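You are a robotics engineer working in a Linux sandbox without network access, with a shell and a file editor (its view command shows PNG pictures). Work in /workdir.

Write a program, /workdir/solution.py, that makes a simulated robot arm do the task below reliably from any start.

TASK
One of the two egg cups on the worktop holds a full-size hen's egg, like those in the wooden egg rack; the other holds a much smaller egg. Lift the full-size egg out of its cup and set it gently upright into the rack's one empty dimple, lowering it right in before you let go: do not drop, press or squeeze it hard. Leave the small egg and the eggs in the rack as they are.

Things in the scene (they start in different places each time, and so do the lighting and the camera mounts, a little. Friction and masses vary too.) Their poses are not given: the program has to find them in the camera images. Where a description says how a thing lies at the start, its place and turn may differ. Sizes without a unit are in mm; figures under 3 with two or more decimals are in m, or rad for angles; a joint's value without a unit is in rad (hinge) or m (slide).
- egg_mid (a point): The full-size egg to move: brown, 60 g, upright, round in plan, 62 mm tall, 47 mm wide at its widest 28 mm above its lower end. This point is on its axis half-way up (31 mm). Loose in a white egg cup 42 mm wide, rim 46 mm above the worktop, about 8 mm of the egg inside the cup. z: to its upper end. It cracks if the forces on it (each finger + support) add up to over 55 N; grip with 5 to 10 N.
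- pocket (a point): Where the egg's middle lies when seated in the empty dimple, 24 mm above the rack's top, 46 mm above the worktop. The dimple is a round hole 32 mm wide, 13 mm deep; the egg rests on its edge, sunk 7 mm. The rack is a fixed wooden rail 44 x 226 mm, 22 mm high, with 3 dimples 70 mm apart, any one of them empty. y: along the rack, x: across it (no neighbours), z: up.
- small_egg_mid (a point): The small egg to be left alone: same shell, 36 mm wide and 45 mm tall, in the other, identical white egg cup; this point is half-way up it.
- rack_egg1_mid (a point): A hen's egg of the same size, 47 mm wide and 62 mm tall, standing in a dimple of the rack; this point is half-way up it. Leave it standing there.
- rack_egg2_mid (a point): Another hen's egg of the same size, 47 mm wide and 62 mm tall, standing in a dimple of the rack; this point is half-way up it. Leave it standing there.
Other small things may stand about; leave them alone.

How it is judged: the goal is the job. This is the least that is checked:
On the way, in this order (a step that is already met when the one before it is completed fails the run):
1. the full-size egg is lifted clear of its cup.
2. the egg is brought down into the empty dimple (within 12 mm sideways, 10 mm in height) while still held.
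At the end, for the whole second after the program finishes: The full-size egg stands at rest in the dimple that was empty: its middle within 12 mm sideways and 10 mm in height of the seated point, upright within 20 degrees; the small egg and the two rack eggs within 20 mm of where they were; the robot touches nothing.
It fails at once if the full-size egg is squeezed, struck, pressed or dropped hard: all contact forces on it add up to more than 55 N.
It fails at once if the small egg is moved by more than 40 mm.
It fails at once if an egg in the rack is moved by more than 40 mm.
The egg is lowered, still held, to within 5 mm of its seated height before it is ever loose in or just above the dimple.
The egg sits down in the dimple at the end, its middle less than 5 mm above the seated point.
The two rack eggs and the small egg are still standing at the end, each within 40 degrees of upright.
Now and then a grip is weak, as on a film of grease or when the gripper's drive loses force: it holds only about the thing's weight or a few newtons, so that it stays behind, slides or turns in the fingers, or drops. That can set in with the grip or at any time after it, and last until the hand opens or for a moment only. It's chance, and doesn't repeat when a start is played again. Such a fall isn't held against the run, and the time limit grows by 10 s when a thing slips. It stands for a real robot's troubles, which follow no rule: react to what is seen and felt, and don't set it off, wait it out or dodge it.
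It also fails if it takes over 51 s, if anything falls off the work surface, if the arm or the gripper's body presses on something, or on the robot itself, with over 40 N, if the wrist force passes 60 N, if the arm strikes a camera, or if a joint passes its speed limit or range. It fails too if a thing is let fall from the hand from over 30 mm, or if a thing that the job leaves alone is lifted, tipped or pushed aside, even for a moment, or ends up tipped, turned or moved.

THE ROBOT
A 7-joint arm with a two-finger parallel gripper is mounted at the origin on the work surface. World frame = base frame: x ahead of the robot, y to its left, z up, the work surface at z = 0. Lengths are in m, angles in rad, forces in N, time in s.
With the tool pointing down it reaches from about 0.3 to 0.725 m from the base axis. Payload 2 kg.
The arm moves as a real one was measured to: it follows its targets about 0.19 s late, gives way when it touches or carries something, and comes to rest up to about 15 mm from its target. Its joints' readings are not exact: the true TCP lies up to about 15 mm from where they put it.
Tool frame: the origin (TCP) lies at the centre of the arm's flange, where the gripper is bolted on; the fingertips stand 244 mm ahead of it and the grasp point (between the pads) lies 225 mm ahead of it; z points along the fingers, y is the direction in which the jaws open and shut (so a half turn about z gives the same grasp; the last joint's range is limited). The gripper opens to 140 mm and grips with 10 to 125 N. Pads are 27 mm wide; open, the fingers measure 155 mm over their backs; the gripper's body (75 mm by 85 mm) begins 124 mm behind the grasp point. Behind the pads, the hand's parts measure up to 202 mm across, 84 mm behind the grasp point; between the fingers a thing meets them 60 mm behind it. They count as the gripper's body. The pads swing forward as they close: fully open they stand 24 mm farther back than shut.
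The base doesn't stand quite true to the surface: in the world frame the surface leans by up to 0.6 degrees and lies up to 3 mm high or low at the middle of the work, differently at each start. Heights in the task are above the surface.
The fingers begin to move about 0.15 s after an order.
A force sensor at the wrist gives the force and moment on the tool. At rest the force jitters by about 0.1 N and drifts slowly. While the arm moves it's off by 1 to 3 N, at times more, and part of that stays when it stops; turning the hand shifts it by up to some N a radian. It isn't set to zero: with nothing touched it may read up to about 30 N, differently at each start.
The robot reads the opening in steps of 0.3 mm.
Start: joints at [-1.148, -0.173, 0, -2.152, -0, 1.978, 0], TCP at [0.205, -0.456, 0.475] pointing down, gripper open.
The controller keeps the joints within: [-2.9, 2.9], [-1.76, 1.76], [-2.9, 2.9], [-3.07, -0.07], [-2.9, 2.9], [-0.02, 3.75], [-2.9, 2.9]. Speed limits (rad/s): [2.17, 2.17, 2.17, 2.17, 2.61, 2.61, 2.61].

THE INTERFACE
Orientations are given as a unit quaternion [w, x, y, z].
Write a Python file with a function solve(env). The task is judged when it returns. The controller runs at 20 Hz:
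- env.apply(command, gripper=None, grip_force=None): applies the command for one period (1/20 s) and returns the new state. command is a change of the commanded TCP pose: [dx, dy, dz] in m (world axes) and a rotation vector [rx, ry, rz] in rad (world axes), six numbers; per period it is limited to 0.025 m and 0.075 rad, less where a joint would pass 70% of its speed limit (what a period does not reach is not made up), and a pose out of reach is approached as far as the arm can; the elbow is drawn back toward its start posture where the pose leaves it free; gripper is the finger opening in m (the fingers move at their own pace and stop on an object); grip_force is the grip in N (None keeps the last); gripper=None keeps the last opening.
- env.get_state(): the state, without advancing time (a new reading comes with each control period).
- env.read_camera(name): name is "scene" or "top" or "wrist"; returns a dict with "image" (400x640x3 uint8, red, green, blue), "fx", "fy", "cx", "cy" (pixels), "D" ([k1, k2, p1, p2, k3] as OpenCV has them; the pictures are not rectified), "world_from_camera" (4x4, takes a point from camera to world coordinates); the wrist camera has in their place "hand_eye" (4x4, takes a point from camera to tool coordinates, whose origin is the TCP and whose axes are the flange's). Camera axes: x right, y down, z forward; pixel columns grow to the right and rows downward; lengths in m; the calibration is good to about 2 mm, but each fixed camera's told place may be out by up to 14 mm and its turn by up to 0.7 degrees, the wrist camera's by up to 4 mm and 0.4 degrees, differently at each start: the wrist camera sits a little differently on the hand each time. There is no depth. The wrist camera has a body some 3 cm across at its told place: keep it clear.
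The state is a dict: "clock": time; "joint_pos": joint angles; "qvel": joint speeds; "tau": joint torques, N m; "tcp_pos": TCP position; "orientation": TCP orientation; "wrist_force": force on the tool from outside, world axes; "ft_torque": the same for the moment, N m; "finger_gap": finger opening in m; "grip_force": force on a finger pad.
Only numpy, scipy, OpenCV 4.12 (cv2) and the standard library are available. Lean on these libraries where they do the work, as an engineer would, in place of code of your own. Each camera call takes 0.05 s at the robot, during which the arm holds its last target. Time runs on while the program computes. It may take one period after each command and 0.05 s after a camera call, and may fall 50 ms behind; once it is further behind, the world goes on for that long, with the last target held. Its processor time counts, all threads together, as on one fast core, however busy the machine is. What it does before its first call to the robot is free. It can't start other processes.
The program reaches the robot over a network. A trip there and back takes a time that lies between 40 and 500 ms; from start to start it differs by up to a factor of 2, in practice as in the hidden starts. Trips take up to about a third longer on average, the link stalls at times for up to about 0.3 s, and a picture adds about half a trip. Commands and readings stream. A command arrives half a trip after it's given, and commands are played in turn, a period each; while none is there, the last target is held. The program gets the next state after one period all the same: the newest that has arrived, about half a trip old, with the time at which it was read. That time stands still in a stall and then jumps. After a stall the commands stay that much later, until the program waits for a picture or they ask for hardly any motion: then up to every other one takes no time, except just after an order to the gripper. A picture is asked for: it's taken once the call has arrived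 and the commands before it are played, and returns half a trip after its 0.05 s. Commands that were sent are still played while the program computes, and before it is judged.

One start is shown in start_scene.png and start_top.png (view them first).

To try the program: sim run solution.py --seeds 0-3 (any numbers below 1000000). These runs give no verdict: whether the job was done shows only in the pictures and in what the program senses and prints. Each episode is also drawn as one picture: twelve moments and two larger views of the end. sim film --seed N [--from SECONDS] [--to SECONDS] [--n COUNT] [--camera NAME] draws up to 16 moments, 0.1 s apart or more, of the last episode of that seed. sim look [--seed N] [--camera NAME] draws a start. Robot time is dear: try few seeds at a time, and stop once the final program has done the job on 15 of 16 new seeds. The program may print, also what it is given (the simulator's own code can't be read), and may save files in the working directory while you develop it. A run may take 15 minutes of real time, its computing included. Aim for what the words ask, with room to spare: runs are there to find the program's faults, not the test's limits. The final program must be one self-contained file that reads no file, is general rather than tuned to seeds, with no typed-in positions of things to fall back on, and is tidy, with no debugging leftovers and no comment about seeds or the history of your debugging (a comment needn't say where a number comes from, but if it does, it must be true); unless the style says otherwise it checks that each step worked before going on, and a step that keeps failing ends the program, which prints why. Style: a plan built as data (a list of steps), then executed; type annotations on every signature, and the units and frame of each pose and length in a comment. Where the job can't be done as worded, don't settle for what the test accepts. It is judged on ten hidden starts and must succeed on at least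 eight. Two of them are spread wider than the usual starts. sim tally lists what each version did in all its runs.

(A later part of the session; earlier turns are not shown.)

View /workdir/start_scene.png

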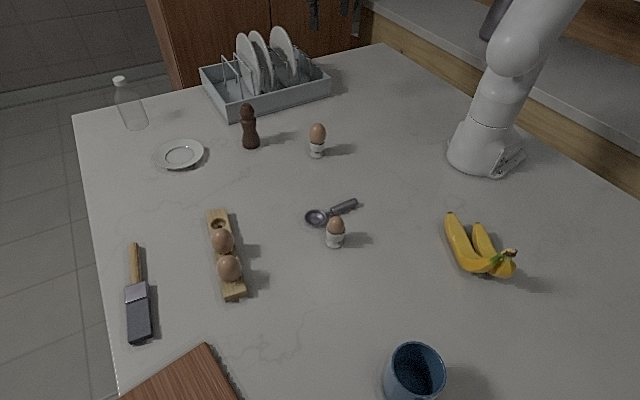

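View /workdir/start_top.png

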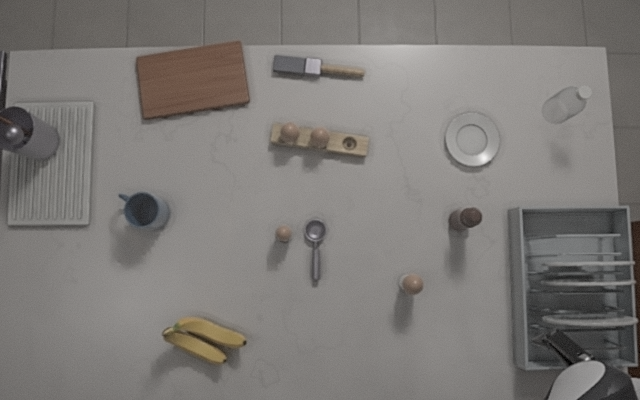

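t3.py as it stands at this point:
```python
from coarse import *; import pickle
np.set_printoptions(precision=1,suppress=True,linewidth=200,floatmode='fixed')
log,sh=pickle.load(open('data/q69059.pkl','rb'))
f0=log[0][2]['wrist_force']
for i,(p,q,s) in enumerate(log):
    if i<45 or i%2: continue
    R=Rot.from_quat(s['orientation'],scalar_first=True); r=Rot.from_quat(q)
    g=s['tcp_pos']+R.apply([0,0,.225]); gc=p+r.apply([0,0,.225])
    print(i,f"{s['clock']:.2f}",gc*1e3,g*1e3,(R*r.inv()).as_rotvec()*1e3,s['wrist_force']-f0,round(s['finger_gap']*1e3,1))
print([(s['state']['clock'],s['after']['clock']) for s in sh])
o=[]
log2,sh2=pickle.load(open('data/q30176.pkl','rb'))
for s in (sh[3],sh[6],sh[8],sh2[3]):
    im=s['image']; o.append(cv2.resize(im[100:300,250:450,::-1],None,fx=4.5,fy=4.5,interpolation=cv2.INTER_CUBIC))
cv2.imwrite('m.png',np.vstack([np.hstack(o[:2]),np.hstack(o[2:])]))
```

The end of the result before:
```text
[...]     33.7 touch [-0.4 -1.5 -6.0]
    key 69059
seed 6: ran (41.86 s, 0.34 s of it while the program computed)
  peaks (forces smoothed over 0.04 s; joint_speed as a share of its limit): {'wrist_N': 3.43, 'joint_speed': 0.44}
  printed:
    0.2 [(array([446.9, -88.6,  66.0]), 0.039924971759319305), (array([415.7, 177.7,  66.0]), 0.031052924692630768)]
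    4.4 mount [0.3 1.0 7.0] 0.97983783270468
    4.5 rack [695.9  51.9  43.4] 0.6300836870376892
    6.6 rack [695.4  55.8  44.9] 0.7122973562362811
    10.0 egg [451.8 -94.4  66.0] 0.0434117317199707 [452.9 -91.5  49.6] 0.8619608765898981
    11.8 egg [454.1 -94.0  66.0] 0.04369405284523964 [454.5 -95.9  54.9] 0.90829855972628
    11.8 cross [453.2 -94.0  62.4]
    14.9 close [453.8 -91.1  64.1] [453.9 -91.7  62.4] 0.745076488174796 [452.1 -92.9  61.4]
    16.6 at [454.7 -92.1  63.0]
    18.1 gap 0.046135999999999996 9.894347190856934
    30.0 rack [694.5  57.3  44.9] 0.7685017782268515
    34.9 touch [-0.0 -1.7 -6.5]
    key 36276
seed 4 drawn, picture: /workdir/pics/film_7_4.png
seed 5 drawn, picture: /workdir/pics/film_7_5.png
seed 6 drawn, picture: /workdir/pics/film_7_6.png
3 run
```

```bash
cd /workdir; cat > show.py <<'E'
import pickle,sys,cv2,numpy as np
o=[]
for k in sys.argv[1:]:
    log,sh=pickle.load(open(f'data/r{k}.pkl','rb'))
    for i,s in enumerate(sh):
        im=np.ascontiguousarray(s['image'][...,::-1])
        im=cv2.resize(im[110:310,245:445],(380,380),interpolation=cv2.INTER_CUBIC) if s['name']=='wrist' else im[10:390,120:500].copy()
        cv2.putText(im,f"{i} {s['state']['clock']:.1f}",(3,15),0,.5,(0,255,255)); o.append(im)
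while len(o)%5:o.append(o[0]*0)
cv2.imwrite('m.png',np.vstack([np.hstack(o[i:i+5]) for i in range(0,len(o),5)]))
E
cat > lg.py <<'E'
import pickle,sys,numpy as np
from scipy.spatial.transform import Rotation as Rot
np.set_printoptions(precision=1,suppress=True,linewidth=200,floatmode='fixed')
log,sh=pickle.load(open(f'data/r{sys.argv[1]}.pkl','rb')); a,b,n=map(float,sys.argv[2:5])
s=log[0][2]; p=s['tcp_pos'].copy(); r=Rot.from_quat(s['orientation'],scalar_first=True); f0=None
for i,(c,gr,s) in enumerate(log):
    p=p+c[:3]; r=Rot.from_rotvec(c[3:])*r
    if not a<s['clock']<b or i%n: continue
    if f0 is None:f0=s['wrist_force']
    R=Rot.from_quat(s['orientation'],scalar_first=True)
    print(f"{s['clock']:.2f}",(p+r.apply([0,0,.229]))*1e3,(s['tcp_pos']+R.apply([0,0,.229]))*1e3,s['wrist_force']-f0,gr and round(gr*1e3),round(s['finger_gap']*1e3,1),round(s['grip_force'],1))
E
python3 show.py 69059; python3 lg.py 69059 12.3 18 3; echo;  python3 lg.py 69059 29 36 2; echo; python3 lg.py 30176 30.5 35 2
```

View /workdir/m.png

```text
12.40 [ 496.1 -108.7   57.6] [ 493.0 -110.5   67.6] [0.0 0.0 0.0] None 76.2 0.0
12.56 [ 496.1 -108.7   57.6] [ 493.1 -110.3   59.7] [-1.0  0.4 -1.3] None 76.2 0.0
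12.70 [ 496.1 -108.7   57.6] [ 493.1 -110.3   58.3] [-0.8  0.2 -0.1] None 76.2 0.0
12.86 [ 496.4 -108.5   57.5] [ 493.3 -110.4   58.4] [-0.9  0.1 -0.1] None 76.2 0.0
13.00 [ 497.1 -107.9   57.1] [ 493.3 -110.4   58.4] [-0.7  0.1 -0.2] None 76.2 0.0
13.16 [ 497.9 -107.3   56.7] [ 493.5 -110.2   58.4] [-0.8  0.4 -0.4] None 76.2 0.0
13.29 [ 498.6 -106.8   56.2] [ 493.7 -109.6   58.4] [-0.9  0.2 -0.3] None 76.2 0.0
13.45 [ 499.3 -106.5   55.8] [ 494.1 -108.8   58.5] [-0.5  0.2 -0.4] None 76.2 0.0
13.60 [ 499.9 -106.5   55.4] [ 494.4 -108.2   58.5] [-0.8  0.4 -0.4] None 76.2 0.0
13.75 [ 500.5 -106.8   54.9] [ 494.7 -107.8   58.2] [-0.4 -0.0 -0.5] None 76.2 0.0
13.90 [ 500.5 -106.8   54.9] [ 494.8 -107.8   57.6] [-0.3  0.4 -0.6] None 76.2 0.0
14.27 [ 500.2 -105.0   54.9] [ 494.8 -108.1   56.8] [-0.5 -0.0 -0.3] None 76.2 0.0
14.41 [ 500.2 -104.8   54.9] [ 494.9 -107.9   56.8] [-0.3  0.1 -0.2] None 76.2 0.0
14.56 [ 500.2 -104.8   54.9] [ 495.1 -106.8   56.8] [-0.6  0.1 -0.0] None 76.2 0.0
14.72 [ 500.2 -104.8   54.9] [ 495.3 -106.0   56.8] [-0.6  0.3 -0.3] None 76.2 0.0
14.86 [ 500.6 -105.2   55.4] [ 495.2 -106.1   56.8] [-0.7  0.2 -0.5] None 76.2 0.0
15.02 [ 501.0 -105.4   55.8] [ 495.2 -106.3   56.8] [-0.8  0.5  0.0] None 76.2 0.0
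15.17 [ 501.4 -105.4   56.2] [ 495.1 -106.6   56.8] [-0.9  0.3 -0.3] None 76.2 0.0
15.26 [ 501.8 -105.4   56.7] [ 495.1 -106.7   56.8] [-1.2  0.3 -0.3] None 76.2 0.0
15.46 [ 502.3 -105.4   57.1] [ 495.1 -106.7   56.8] [-1.0  0.3 -0.4] None 76.2 0.0
15.61 [ 502.7 -105.4   57.6] [ 495.2 -106.6   56.8] [-1.1  0.4 -0.4] None 76.2 0.0
15.77 [ 502.7 -105.4   57.6] [ 495.7 -106.7   57.2] [-1.0  0.2 -0.4] None 76.2 0.0
16.31 [ 502.7 -105.4   57.6] [ 496.7 -106.8   57.8] [-0.8  0.4 -0.4] 71 76.2 0.0
16.47 [ 502.7 -105.4   57.6] [ 496.7 -106.8   57.8] [-0.9  0.4 -0.4] 66 73.6 0.0
16.61 [ 502.7 -105.4   57.6] [ 496.7 -106.8   57.8] [-1.0  0.1 -0.3] 60 69.2 0.0
16.76 [ 502.7 -105.4   57.6] [ 496.7 -106.8   57.8] [-1.0  0.4 -0.3] 55 64.1 0.0
16.92 [ 502.7 -105.4   57.6] [ 496.7 -106.8   57.8] [-1.1  0.4 -0.4] 50 58.8 0.0
17.06 [ 502.7 -105.4   57.6] [ 496.7 -106.8   57.8] [-0.9  0.4 -0.2] 45 53.4 0.0
17.22 [ 502.7 -105.4   57.6] [ 496.7 -106.9   57.8] [-0.8  0.5 -0.1] 39 48.3 0.2
17.37 [ 502.7 -105.4   57.6] [ 496.8 -106.9   57.9] [-1.4  0.6  0.2] None 46.1 9.9
17.52 [ 502.7 -105.4   57.6] [ 496.8 -106.9   57.9] [-1.2  0.7 -0.1] None 46.1 9.9
17.66 [ 502.7 -105.4   57.6] [ 496.8 -106.9   57.9] [-1.3  0.7  0.1] None 46.1 9.9

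29.07 [707.4 -46.6  56.6] [704.3 -48.3  57.4] [0.0 0.0 0.0] None 46.1 10.0
29.16 [706.9 -45.7  52.3] [704.3 -48.3  57.4] [-0.1  0.2  0.2] None 46.1 10.0
29.25 [706.9 -45.6  51.9] [704.3 -48.3  57.4] [-0.1  0.1  0.3] None 46.1 10.0
29.37 [706.9 -45.6  51.9] [704.0 -47.8  56.5] [-0.8  0.0  0.5] None 46.1 10.0
29.46 [706.9 -45.6  51.9] [703.4 -47.2  54.8] [-0.5  0.2  0.2] None 46.1 10.0
29.57 [706.9 -45.6  51.9] [702.7 -46.8  53.2] [-0.2 -0.1  0.3] None 46.1 10.0
29.66 [706.9 -45.6  51.9] [702.5 -46.7  52.6] [-0.5  0.1 -0.1] None 46.1 10.0
29.76 [706.7 -45.6  51.8] [702.5 -46.8  52.5] [-0.6 -0.1  0.3] None 46.1 10.0
29.87 [706.2 -45.6  51.4] [702.5 -46.9  52.5] [-0.7 -0.2  0.3] None 46.1 10.0
29.96 [705.8 -45.5  51.1] [702.5 -46.9  52.5] [-0.4  0.0  0.3] None 46.1 10.0
30.07 [705.4 -45.5  50.8] [702.5 -46.9  52.5] [-0.5 -0.2  0.4] None 46.1 10.0
30.14 [704.9 -45.4  50.5] [702.5 -46.9  52.5] [-0.5 -0.2  0.3] None 46.1 10.0
30.25 [704.5 -45.4  50.1] [702.5 -46.9  52.5] [-0.3 -0.4  0.3] None 46.1 10.0
30.36 [704.1 -45.4  49.8] [702.4 -46.9  52.4] [-0.6 -0.1  0.5] None 46.1 10.0
30.47 [703.6 -45.3  49.5] [702.4 -46.9  52.3] [-0.3  0.1  0.5] None 46.1 10.0
30.56 [703.2 -45.3  49.2] [702.2 -46.9  52.1] [0.1 0.2 0.6] None 46.1 10.0
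30.65 [702.8 -45.3  48.9] [701.9 -46.9  51.7] [-0.1  0.2  0.6] None 46.1 10.0
30.76 [702.5 -45.3  48.9] [701.4 -46.8  51.2] [-0.0  0.3  0.2] None 46.1 10.0
30.86 [702.3 -45.2  48.9] [700.8 -46.8  50.8] [-0.2  0.0  0.5] None 46.1 10.0
30.96 [702.3 -45.2  48.9] [700.4 -46.7  50.3] [-0.1  0.1 -0.0] None 46.1 10.0
31.06 [702.3 -45.2  48.1] [700.1 -46.7  50.0] [-0.2  0.2  0.0] None 46.1 10.0
31.16 [702.3 -45.2  47.3] [699.9 -46.7  49.9] [-0.1  0.3  0.2] None 46.1 10.0
31.27 [702.4 -45.2  46.5] [699.8 -46.7  49.8] [-0.2 -0.1  0.1] None 46.1 10.0
31.36 [702.7 -45.2  45.7] [699.7 -46.7  49.5] [ 0.2  0.2 -0.0] None 46.1 10.0
31.46 [702.9 -45.2  44.9] [699.5 -46.7  49.0] [ 0.0 -0.1  0.1] None 46.1 10.0
31.57 [703.2 -45.2  44.1] [699.3 -46.7  48.5] [-0.3 -0.2  0.1] None 46.1 10.0
31.66 [703.6 -45.2  43.3] [699.3 -46.6  48.0] [-0.2 -0.3 -0.3] None 46.1 10.0
31.76 [703.9 -45.2  42.5] [699.3 -46.6  47.3] [-0.1 -0.4  0.1] None 46.1 10.0
31.87 [704.2 -45.2  41.7] [699.4 -46.6  46.3] [-0.3 -0.0  0.3] None 46.1 10.0
31.96 [704.5 -45.2  40.9] [699.4 -46.6  45.5] [ 0.3 -0.1  0.0] None 46.1 10.0
32.07 [704.8 -45.2  40.1] [699.5 -46.6  44.5] [-0.3 -0.2  0.3] None 46.1 10.0
32.17 [705.1 -45.2  39.3] [699.5 -46.6  43.6] [-0.3 -0.4  0.2] None 46.1 10.0
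32.26 [705.4 -45.2  38.5] [699.5 -46.5  42.8] [0.1 0.1 0.2] None 46.1 10.0
32.36 [705.7 -45.2  37.7] [699.6 -46.5  42.0] [-0.1 -0.0  0.2] None 46.1 10.0
32.47 [706.0 -45.2  36.9] [699.6 -46.5  41.1] [-0.2  0.2  0.6] None 46.1 10.0
32.56 [706.2 -45.2  36.1] [699.6 -46.5  40.3] [-0.2  0.1  0.4] None 46.1 10.0
32.67 [706.5 -45.2  35.3] [699.7 -46.5  39.4] [-0.0  0.1  0.4] None 46.1 10.0
32.75 [706.8 -45.2  34.5] [699.7 -46.5  38.7] [-0.0 -0.1 -0.0] None 46.1 10.0
32.86 [707.1 -45.2  33.7] [699.7 -46.5  37.8] [ 0.1 -0.4 -0.3] None 46.1 10.0
32.94 [707.3 -45.3  32.9] [699.8 -46.5  37.2] [ 0.1 -0.2  0.3] None 46.1 10.0
33.07 [707.5 -45.3  32.1] [699.9 -47.0  36.7] [-0.0 -0.4  0.6] None 46.1 10.0
33.15 [707.5 -45.2  31.3] [699.9 -47.2  36.4] [ 0.0 -0.4  1.0] None 46.1 10.0
33.27 [707.6 -44.9  30.5] [700.0 -47.6  36.1] [ 0.4 -0.3  1.3] None 46.1 10.0
33.36 [707.6 -44.6  29.7] [700.0 -47.8  35.8] [-0.1 -0.7  1.3] None 46.1 10.0
33.47 [707.7 -44.3  28.9] [699.9 -48.1  35.5] [-0.5 -0.7  2.0] None 46.1 10.1
33.57 [707.7 -43.9  28.1] [699.9 -48.1  35.4] [-0.5 -0.9  2.1] None 46.1 10.1
33.67 [707.7 -43.6  27.3] [699.9 -48.1  35.4] [-0.5 -1.2  2.5] None 46.1 10.1
33.76 [707.7 -43.6  28.3] [699.9 -48.1  35.3] [-0.6 -1.1  2.9] None 46.1 10.1
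33.86 [707.7 -43.6  28.3] [699.9 -48.2  35.3] [-0.8 -1.3  3.3] None 46.1 10.1
33.94 [707.7 -43.6  28.3] [699.9 -48.2  35.3] [-0.6 -1.3  3.5] None 46.1 10.1
33.94 [707.7 -43.6  28.3] [699.9 -48.2  35.3] [-0.6 -1.3  3.5] None 46.1 10.1
34.17 [707.7 -43.6  28.3] [699.9 -48.2  35.3] [-0.7 -1.3  3.4] None 46.1 10.1
34.48 [707.7 -43.6  28.3] [699.9 -48.2  35.3] [-0.6 -1.2  3.3] 50 46.1 10.1
34.58 [707.7 -43.6  28.3] [699.9 -48.2  35.3] [-0.7 -1.2  3.0] 54 46.1 10.1
34.67 [707.7 -43.6  28.3] [700.1 -48.0  35.0] [0.3 0.0 0.4] 58 48.0 0.0
34.78 [707.7 -43.6  28.3] [700.5 -46.7  33.0] [ 0.4 -0.0  0.9] 62 52.1 0.0
34.88 [707.7 -43.6  28.3] [700.5 -45.7  31.4] [0.1 0.1 0.8] 66 55.9 0.0
34.98 [707.7 -43.6  28.3] [700.4 -45.2  30.5] [0.2 0.6 0.7] 70 60.0 0.0
35.07 [707.7 -43.6  28.3] [700.4 -45.1  30.3] [-0.2  0.1  0.8] 74 63.8 0.0
35.18 [707.7 -43.6  28.3] [700.5 -45.1  30.3] [-0.0  0.1  0.8] None 67.9 0.0
35.28 [707.7 -43.6  28.3] [700.5 -45.1  30.3] [0.0 0.0 0.9] None 72.0 0.0
35.38 [707.7 -43.6  28.3] [700.5 -45.1  30.3] [-0.1  0.2  1.1] None 75.8 0.0
35.48 [707.7 -43.6  28.3] [700.5 -45.1  30.3] [ 0.2 -0.0  1.0] None 75.8 0.0
35.78 [707.7 -43.6  29.4] [700.5 -45.1  30.3] [-0.1  0.1  0.8] None 75.8 0.0
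35.89 [707.7 -43.6  35.4] [700.5 -45.1  30.3] [-0.2  0.1  0.9] None 75.8 0.0
35.98 [707.7 -43.6  47.5] [700.5 -45.1  30.3] [-0.2  0.2  0.9] None 75.8 0.0

30.58 [561.6  -4.7  56.4] [563.5  -2.8  51.0] [0.0 0.0 0.0] None 46.1 10.0
30.68 [561.1  -4.7  55.6] [563.7  -2.8  51.3] [-0.2  0.1  0.2] None 46.1 10.0
30.77 [560.6  -4.7  54.8] [563.7  -2.8  51.4] [ 0.0 -0.0  0.1] None 46.1 10.0
30.88 [560.1  -4.7  54.0] [563.7  -2.8  51.4] [ 0.2  0.1 -0.1] None 46.1 10.0
30.98 [559.6  -4.7  53.2] [563.5  -2.8  51.2] [-0.1  0.1 -0.2] None 46.1 10.0
31.08 [559.2  -4.7  52.4] [562.8  -2.8  50.8] [ 0.2  0.1 -0.4] None 46.1 10.0
31.18 [558.8  -4.7  51.6] [561.9  -2.8  50.1] [ 0.1 -0.5  0.5] None 46.1 10.0
31.27 [558.6  -4.7  50.8] [561.0  -2.8  49.5] [ 0.0 -0.6  0.2] None 46.1 10.0
31.38 [558.8  -4.7  50.0] [560.1  -2.8  48.8] [-0.4 -0.4  0.1] None 46.1 10.0
31.48 [559.1  -4.7  49.2] [559.5  -2.8  48.1] [-0.1 -0.5  0.3] None 46.1 10.0
31.58 [559.5  -4.7  48.4] [559.2  -2.8  47.6] [-0.4 -1.0  0.3] None 46.1 10.0
31.68 [559.9  -4.7  47.6] [559.0  -2.8  47.3] [-0.1 -0.5  0.6] None 46.1 10.0
31.78 [560.3  -4.7  46.8] [559.0  -2.8  47.1] [-0.2 -0.5  0.2] None 46.1 10.0
31.88 [560.7  -4.7  46.0] [559.0  -2.8  46.9] [-0.1 -0.9  0.5] None 46.1 10.0
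31.98 [561.1  -4.7  45.2] [559.0  -2.8  46.8] [-0.1 -0.6  0.2] None 46.1 10.0
32.08 [561.6  -4.7  44.4] [559.1  -2.8  46.7] [-0.2 -0.8  0.6] None 46.1 10.0
32.18 [562.0  -4.7  43.6] [559.1  -2.8  46.5] [-0.2 -0.7  0.4] None 46.1 10.0
32.27 [562.4  -4.7  42.8] [559.1  -2.8  46.4] [-0.4 -0.9  0.2] None 46.1 10.0
32.38 [562.8  -4.7  42.0] [559.3  -2.8  46.1] [-0.2 -0.7  0.2] None 46.1 10.0
32.48 [563.2  -4.7  41.2] [559.4  -2.8  45.3] [-0.3 -0.3 -0.2] None 46.1 10.0
32.58 [563.6  -4.7  40.4] [559.5  -2.8  44.4] [-0.2 -0.5  0.3] None 46.1 10.0
32.67 [563.9  -4.7  39.6] [559.6  -2.8  43.6] [-0.0 -0.2  0.3] None 46.1 10.0
32.77 [564.3  -4.7  38.8] [559.7  -2.8  42.7] [ 0.1 -0.2  0.7] None 46.1 10.0
32.88 [564.6  -4.7  38.0] [559.8  -2.8  41.6] [-0.5 -0.4  0.7] None 46.1 10.0
32.98 [564.8  -4.7  38.6] [559.9  -2.8  41.4] [-1.5 -0.4  3.1] None 46.1 11.8
33.08 [564.8  -4.7  38.6] [559.9  -2.8  41.4] [-1.2 -0.6  3.1] None 46.1 11.7
33.17 [564.8  -4.7  38.6] [559.9  -2.8  41.4] [-1.3 -0.3  3.1] None 46.1 11.7
33.28 [564.8  -4.7  38.6] [559.9  -2.8  41.4] [-1.1 -0.5  3.0] None 46.1 11.8
33.38 [564.8  -4.7  38.6] [559.9  -2.8  41.4] [-1.2 -0.7  3.0] None 46.1 11.7
33.67 [564.8  -4.7  38.6] [559.9  -2.8  41.4] [-1.2 -0.3  3.2] 48 46.1 11.7
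33.77 [564.8  -4.7  38.6] [559.9  -2.8  41.4] [-1.2 -0.5  2.9] 52 46.1 11.7
33.84 [564.8  -4.7  38.6] [559.9  -2.8  41.4] [-1.1 -0.4  2.9] 56 46.1 11.7
33.84 [564.8  -4.7  38.6] [559.9  -2.8  41.4] [-1.1 -0.4  2.9] 60 46.1 11.7
34.08 [564.8  -4.7  38.6] [560.4  -2.8  41.1] [-0.1 -0.4  1.0] 64 54.0 0.0
34.17 [564.8  -4.7  38.6] [560.4  -2.8  41.0] [-0.1 -0.7  1.3] 68 54.0 0.0
34.27 [564.8  -4.7  38.6] [560.4  -2.8  41.0] [ 0.2 -0.5  1.0] 72 55.3 0.0
34.38 [564.8  -4.7  38.6] [560.4  -2.8  41.0] [-0.1 -0.5  1.2] 76 59.4 0.0
34.47 [564.8  -4.7  38.6] [560.4  -2.8  41.0] [-0.2 -0.3  0.9] None 62.9 0.0
34.58 [564.8  -4.7  38.6] [560.4  -2.8  41.0] [-0.0 -0.3  1.2] None 67.3 0.0
34.67 [564.8  -4.7  38.6] [560.4  -2.8  41.0] [-0.0 -0.5  1.3] None 70.8 0.0
```

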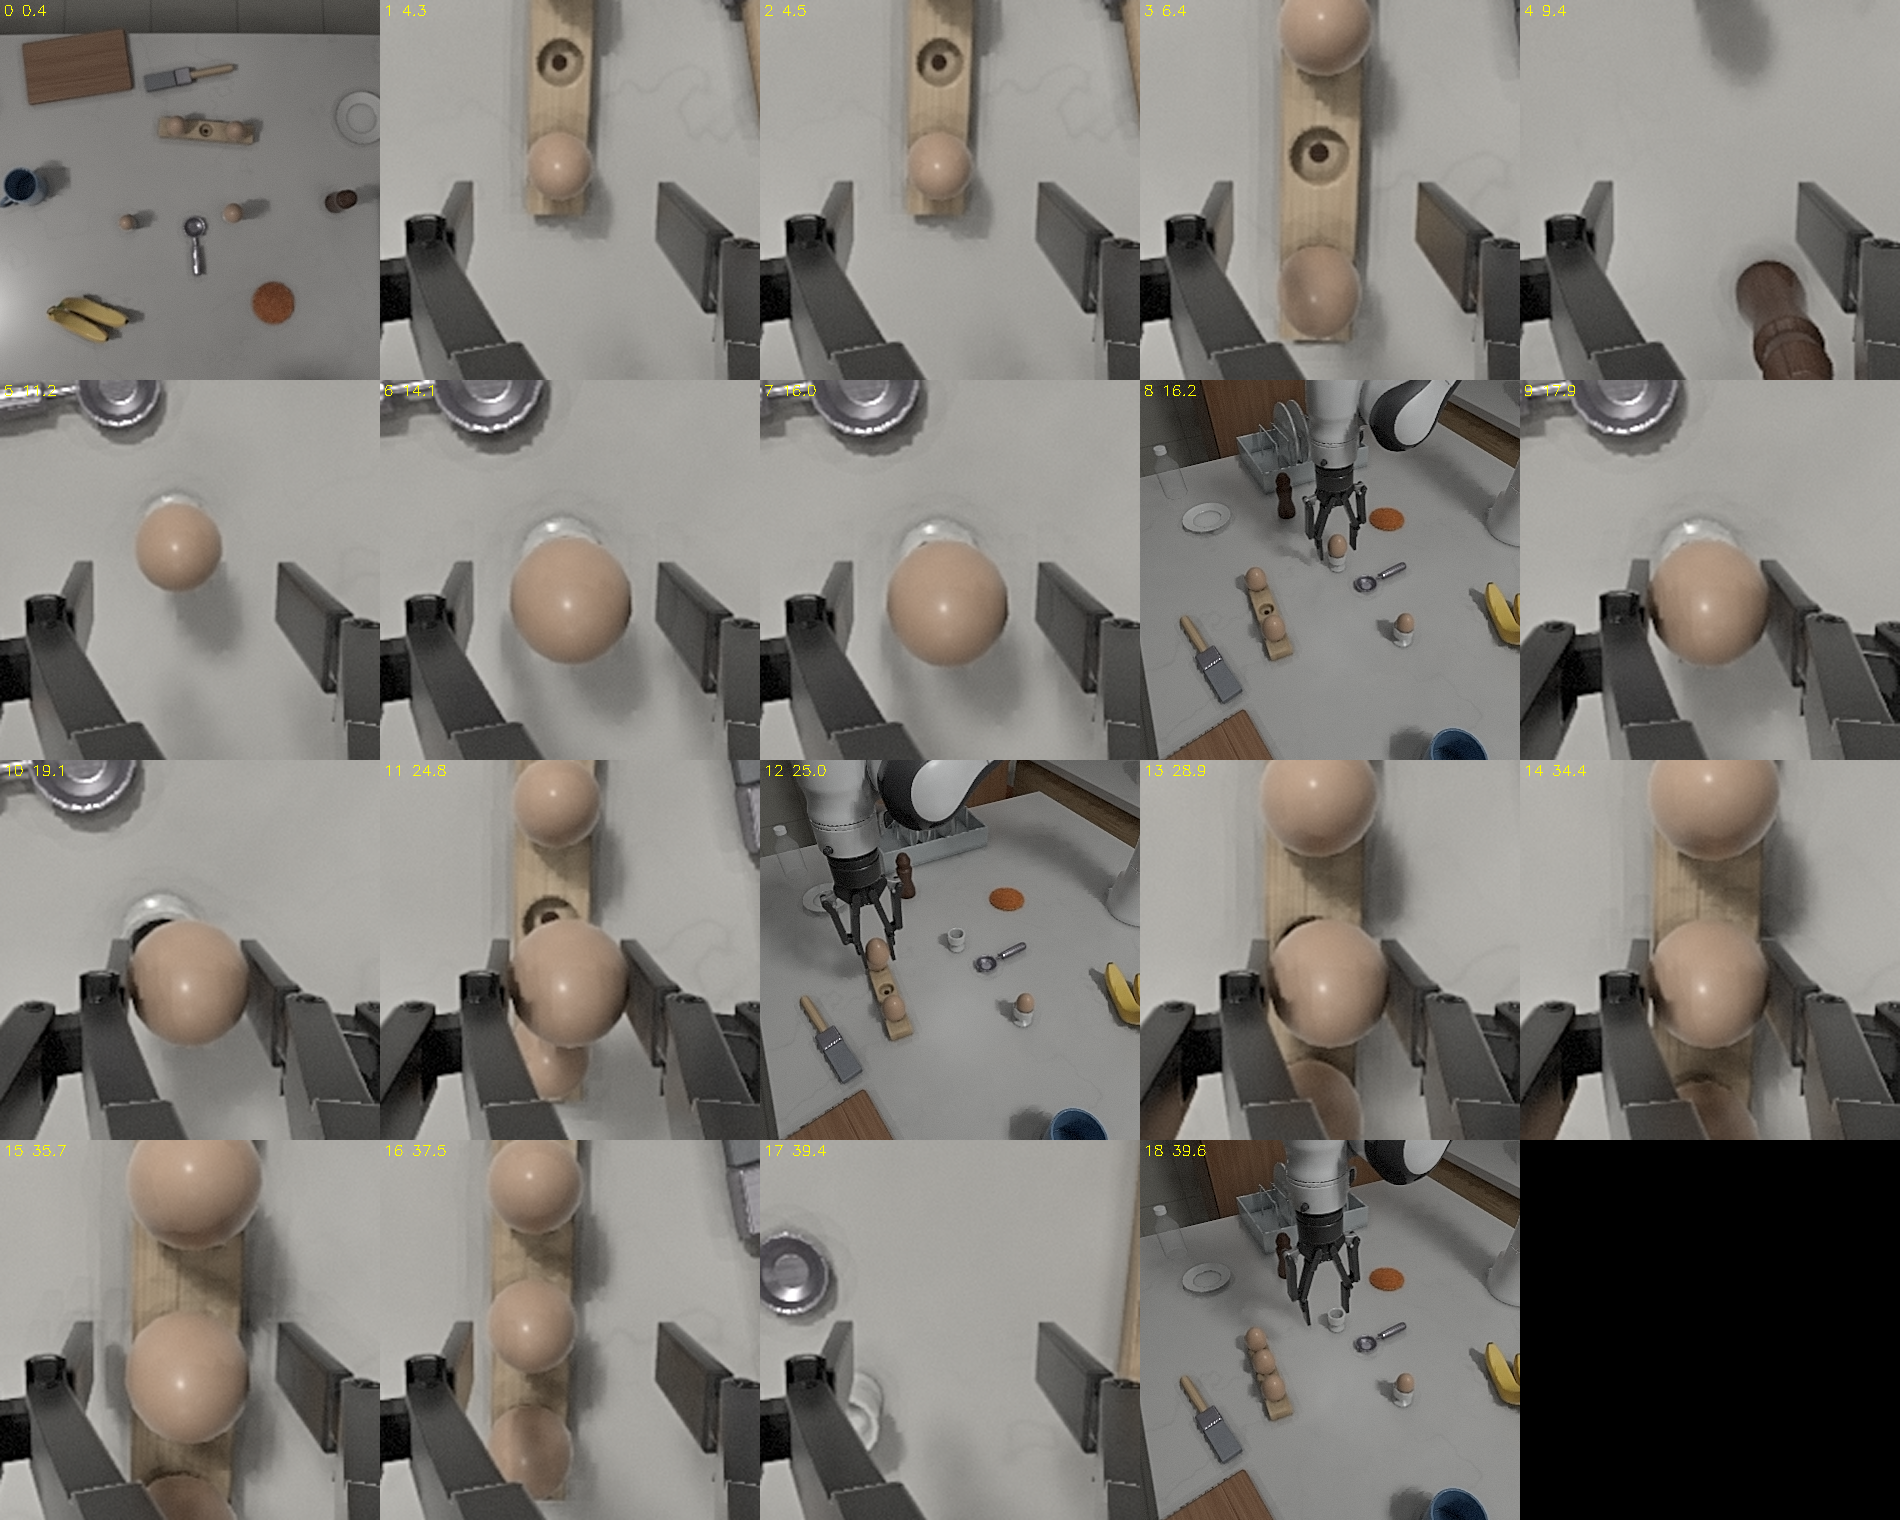

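```bash
cd /workdir; cat > fr.py <<'E'
import pickle,sys,numpy as np,cv2
from scipy.spatial.transform import Rotation as Rot
np.set_printoptions(precision=1,suppress=True,linewidth=200,floatmode='fixed')
DH=[(0,.333,0),(0,0,-1),(0,.316,1),(.0825,0,1),(-.0825,.384,-1),(0,0,1),(.088,.107,1)]
def fk(q):
    p=np.zeros(3);R=np.eye(3);Z=[];O=[]
    for (a,d,al),t in zip(DH,q):
        p=p+R[:,0]*a; R=R@Rot.from_euler('XZ',[al*np.pi/2,t]).as_matrix(); p=p+R[:,2]*d; Z.append(R[:,2]);O.append(p)
    Z=np.array(Z); return p,R,np.vstack([np.cross(Z,p-np.array(O)).T,Z.T])
if __name__=='__main__':
  ims=[]
  for k in sys.argv[1:]:
    log,sh=pickle.load(open(f'data/r{k}.pkl','rb'))
    s=log[0][2]; print(fk(s['joint_pos'])[0]*1e3,s['tcp_pos']*1e3)
    p,R,_=fk([-1.148,-.173,0,-2.152,0,1.978,0]); r=Rot.from_matrix(R); E=[];V=[];T=[];C=[]
    for c,g,s in log:
        p=p+c[:3]; r=Rot.from_rotvec(c[3:])*r; C.append((p,r)); pp,rr=C[max(len(C)-7,0)]
        P,R,J=fk(s['joint_pos']); e=np.r_[pp-P,(rr*Rot.from_matrix(R).inv()).as_rotvec()]
        E.append(np.linalg.pinv(J)@e); V.append(s['joint_pos']); T.append(s['clock'])
    E=np.array(E);V=np.gradient(np.array(V),axis=0)*20;T=np.array(T)
    im=np.full((7*130,1900,3),255,np.uint8)
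    for j in range(7):
        y0=65+130*j
        for d in (-.02,-.01,0,.01,.02): cv2.line(im,(0,int(y0-d*2500)),(1900,int(y0-d*2500)),(200,200,200) if d else (0,0,0))
        cv2.polylines(im,[np.c_[T*45,y0-np.clip(E[:,j]*2500,-62,62)].astype(np.int32)],False,(0,0,255))
        cv2.polylines(im,[np.c_[T*45,y0-np.tanh(V[:,j]*30)*40].astype(np.int32)],False,(255,0,0))
    ims.append(im)
  cv2.imwrite('m.png',np.vstack(ims))
E
python3 fr.py 69059 30176; python3 lg.py 69059 17.8 19.5 2
cat > ba.py <<'E'
exec(open('p1.py').read()); exec(open('p2.py').read()); import pickle
np.set_printoptions(precision=2,suppress=True,linewidth=200,floatmode='fixed')
def V(s,T): return View(s['image'],np.array([[s['fx'],0,s['cx']],[0,s['fy'],s['cy']],[0,0,1]]),s['D'],T[:3,3].copy(),Rotation.from_matrix(T[:3,:3]))
for k,mount,seat,yaw,emp,g in ((30176,[1.4,0,.5],[561.7,-5.3,45],-1.741,1,[477,90,64]),(69059,[3.5,.9,2.3],[701.2,-48,42.3],-1.665,0,[496,-108,60]),(36276,[.3,1,7],[695.4,55.8,44.9],-1.64,-1,[453,-93,64])):
    log,sh=pickle.load(open(f'data/r{k}.pkl','rb'))
    rb=Robot.__new__(Robot)
    def W(i,x):
        s=sh[i]; rb.state=s['state']; v=V(s,s['hand_eye']); L=Rotation.from_rotvec([x[0],x[1],0])
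        o=rb.to_world(v.origin+np.array(mount)/1e3); return replace(v,origin=rb.position+L.apply(o-rb.position),turn=L*rb.turn*v.turn)
    def model(i,x):
        global EGG_RADIUS,EGG_BELOW,EGG_ABOVE,DIMPLE_RADIUS
        EGG_RADIUS,EGG_BELOW,EGG_ABOVE,DIMPLE_RADIUS=np.array([.0235,.028,.034,.016])+x[9:13]
        v=W(i,x)
        if i in (4,5,6,7): return v,egg_outline(Egg(np.array(g)/1e3+x[6:9],UP),v.origin),None
        r=Rack(np.array(seat)/1e3+x[2:5]-SEAT_RISE*UP-emp*.07*heading(yaw+x[5]),yaw+x[5],emp)
        return v,rack_outline(r,v.origin),r
    x=np.zeros(14); I=(1,3,4,5,6,7,13)
    for li,rad in ((0,6),(0,4),(1,2.6),(1,1.6),(1,1.6)):
        D={}
        for i in I:
            v,ol,r=model(i,x); e,d,c=find_edges(v,edge_layers(v.image)[li],ol,rad)
            if r:
                c&=~rb.hides(ol[0],v.origin)
                for j in {-1,0,1}-{emp}: c&=~behind_egg(ol[0],r.seat(j),v.origin)
                if i==13:c&=~behind_egg(ol[0],rb.position,v.origin)
            D[i]=e,d,c
        def res(x,f=False):
            o=[]
            for i in I:
                v,ol,r=model(i,x); e,d,c=D[i]; m=((v.project(ol[0])-e)*d).sum(1)+x[13]; o.append(np.where(c,m,np.nan) if f else m[c])
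            return o if f else np.r_[np.concatenate(o),x[10:12]/.001]
        x=least_squares(res,x,loss='cauchy',f_scale=rad/4,x_scale='jac').x
    print(k,'lean',x[:2]*57.3,'seat',x[2:5]*1e3+seat,'egg',x[6:9]*1e3+g,'shape',x[9:13]*1e3,'bias',x[13])
    for i,m in zip(I,res(x,True)): print('  ',i,np.nanmedian(abs(m)).round(2),np.array([np.nanmedian(a) for a in np.split(m,[72,132,152,212,232,304]) if len(a)]))
E
python3 -W ignore ba.py
```

View /workdir/m.png

```text
[ 205.3 -456.0  475.8] [ 205.3 -456.0  475.8]
[ 205.2 -456.0  475.8] [ 205.2 -456.0  475.8]
17.96 [ 502.7 -105.4   58.0] [ 496.8 -106.9   57.9] [0.0 0.0 0.0] None 46.1 9.9
18.07 [ 502.7 -105.4   60.3] [ 496.8 -106.9   57.9] [0.2 0.0 0.2] None 46.1 9.9
18.17 [ 502.7 -105.4   64.4] [ 496.8 -106.9   57.9] [ 0.0 -0.0  0.1] None 46.1 9.9
18.27 [ 502.7 -105.4   68.9] [ 496.9 -106.9   58.0] [ 0.0  0.2 -0.6] None 46.1 9.9
18.38 [ 502.7 -105.4   72.2] [ 497.8 -107.1   58.6] [ 0.0  0.6 -0.8] None 46.1 9.9
18.46 [ 502.7 -105.4   73.5] [ 499.4 -107.5   59.7] [ 1.0  0.1 -0.6] None 46.1 9.9
18.57 [ 502.7 -105.4   73.6] [ 502.4 -108.1   62.2] [ 1.5 -0.1 -1.0] None 46.1 10.0
18.67 [ 502.7 -105.4   73.6] [ 504.5 -108.6   64.4] [ 0.8 -0.4 -1.4] None 46.1 10.0
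18.77 [ 502.7 -105.4   73.6] [ 505.6 -108.8   66.0] [ 1.2 -0.3 -0.4] None 46.1 10.0
18.86 [ 502.7 -105.4   73.6] [ 505.9 -108.9   66.5] [ 0.8 -0.2 -0.8] None 46.1 10.0
19.18 [ 502.7 -105.4   73.7] [ 506.0 -108.9   66.6] [ 0.7 -0.0 -0.8] None 46.1 10.0
19.27 [ 502.7 -105.4   75.8] [ 506.0 -108.9   66.6] [ 0.6 -0.3 -0.6] None 46.1 10.0
19.38 [ 502.7 -105.4   82.0] [ 506.0 -108.9   66.6] [ 0.7 -0.3 -0.7] None 46.1 10.0
19.48 [ 502.7 -105.4   91.8] [ 506.0 -108.9   66.8] [ 1.1 -0.1 -0.9] None 46.1 10.0
30176 lean [1.26 0.59] seat [560.56  -3.12  46.72] egg [476.45  92.10  66.35] shape [-0.27 -0.01  0.32  0.94] bias -0.2638519522236259
   1 0.3 [-0.10 -0.67 -0.68 -0.08 -0.10 -0.09 -0.08]
   3 0.29 [ 0.07  0.13  0.08  0.28   nan  0.06 -0.10]
   4 0.53 [0.27]
   5 0.44 [0.10]
   6 0.31 [-0.15]
   7 0.29 [-0.28]
   13 0.58 [ nan 0.59  nan 0.56  nan 0.23 0.13]
69059 lean [1.65 0.64] seat [700.41 -45.46  44.31] egg [ 495.85 -105.97   60.73] shape [0.06 0.06 0.13 0.94] bias -0.2845417323398838
   1 0.3 [-0.09  0.60 -0.50 -0.08  0.24  0.09 -0.02]
   3 0.45 [ 0.05 -0.29 -0.49  0.29   nan -0.09   nan]
   4 0.84 [-0.22]
   5 0.36 [0.31]
   6 0.32 [-0.13]
   7 0.35 [-0.13]
   13 0.31 [  nan -0.19 -0.10  0.07   nan -0.11   nan]
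36276 lean [1.84 0.37] seat [695.09  58.39  42.90] egg [453.51 -90.45  64.97] shape [-0.56  0.12  5.39  0.90] bias -0.10794119668635992
   1 0.39 [ 0.01 -0.13 -0.63 -0.48 -0.65 -0.01  0.25]
   3 0.22 [ 0.00 -0.09 -0.18  0.23   nan   nan   nan]
   4 0.82 [-0.60]
   5 0.23 [0.20]
   6 0.33 [-0.13]
   7 0.44 [-0.14]
   13 0.47 [ nan 1.36 0.29 0.55  nan  nan  nan]
```

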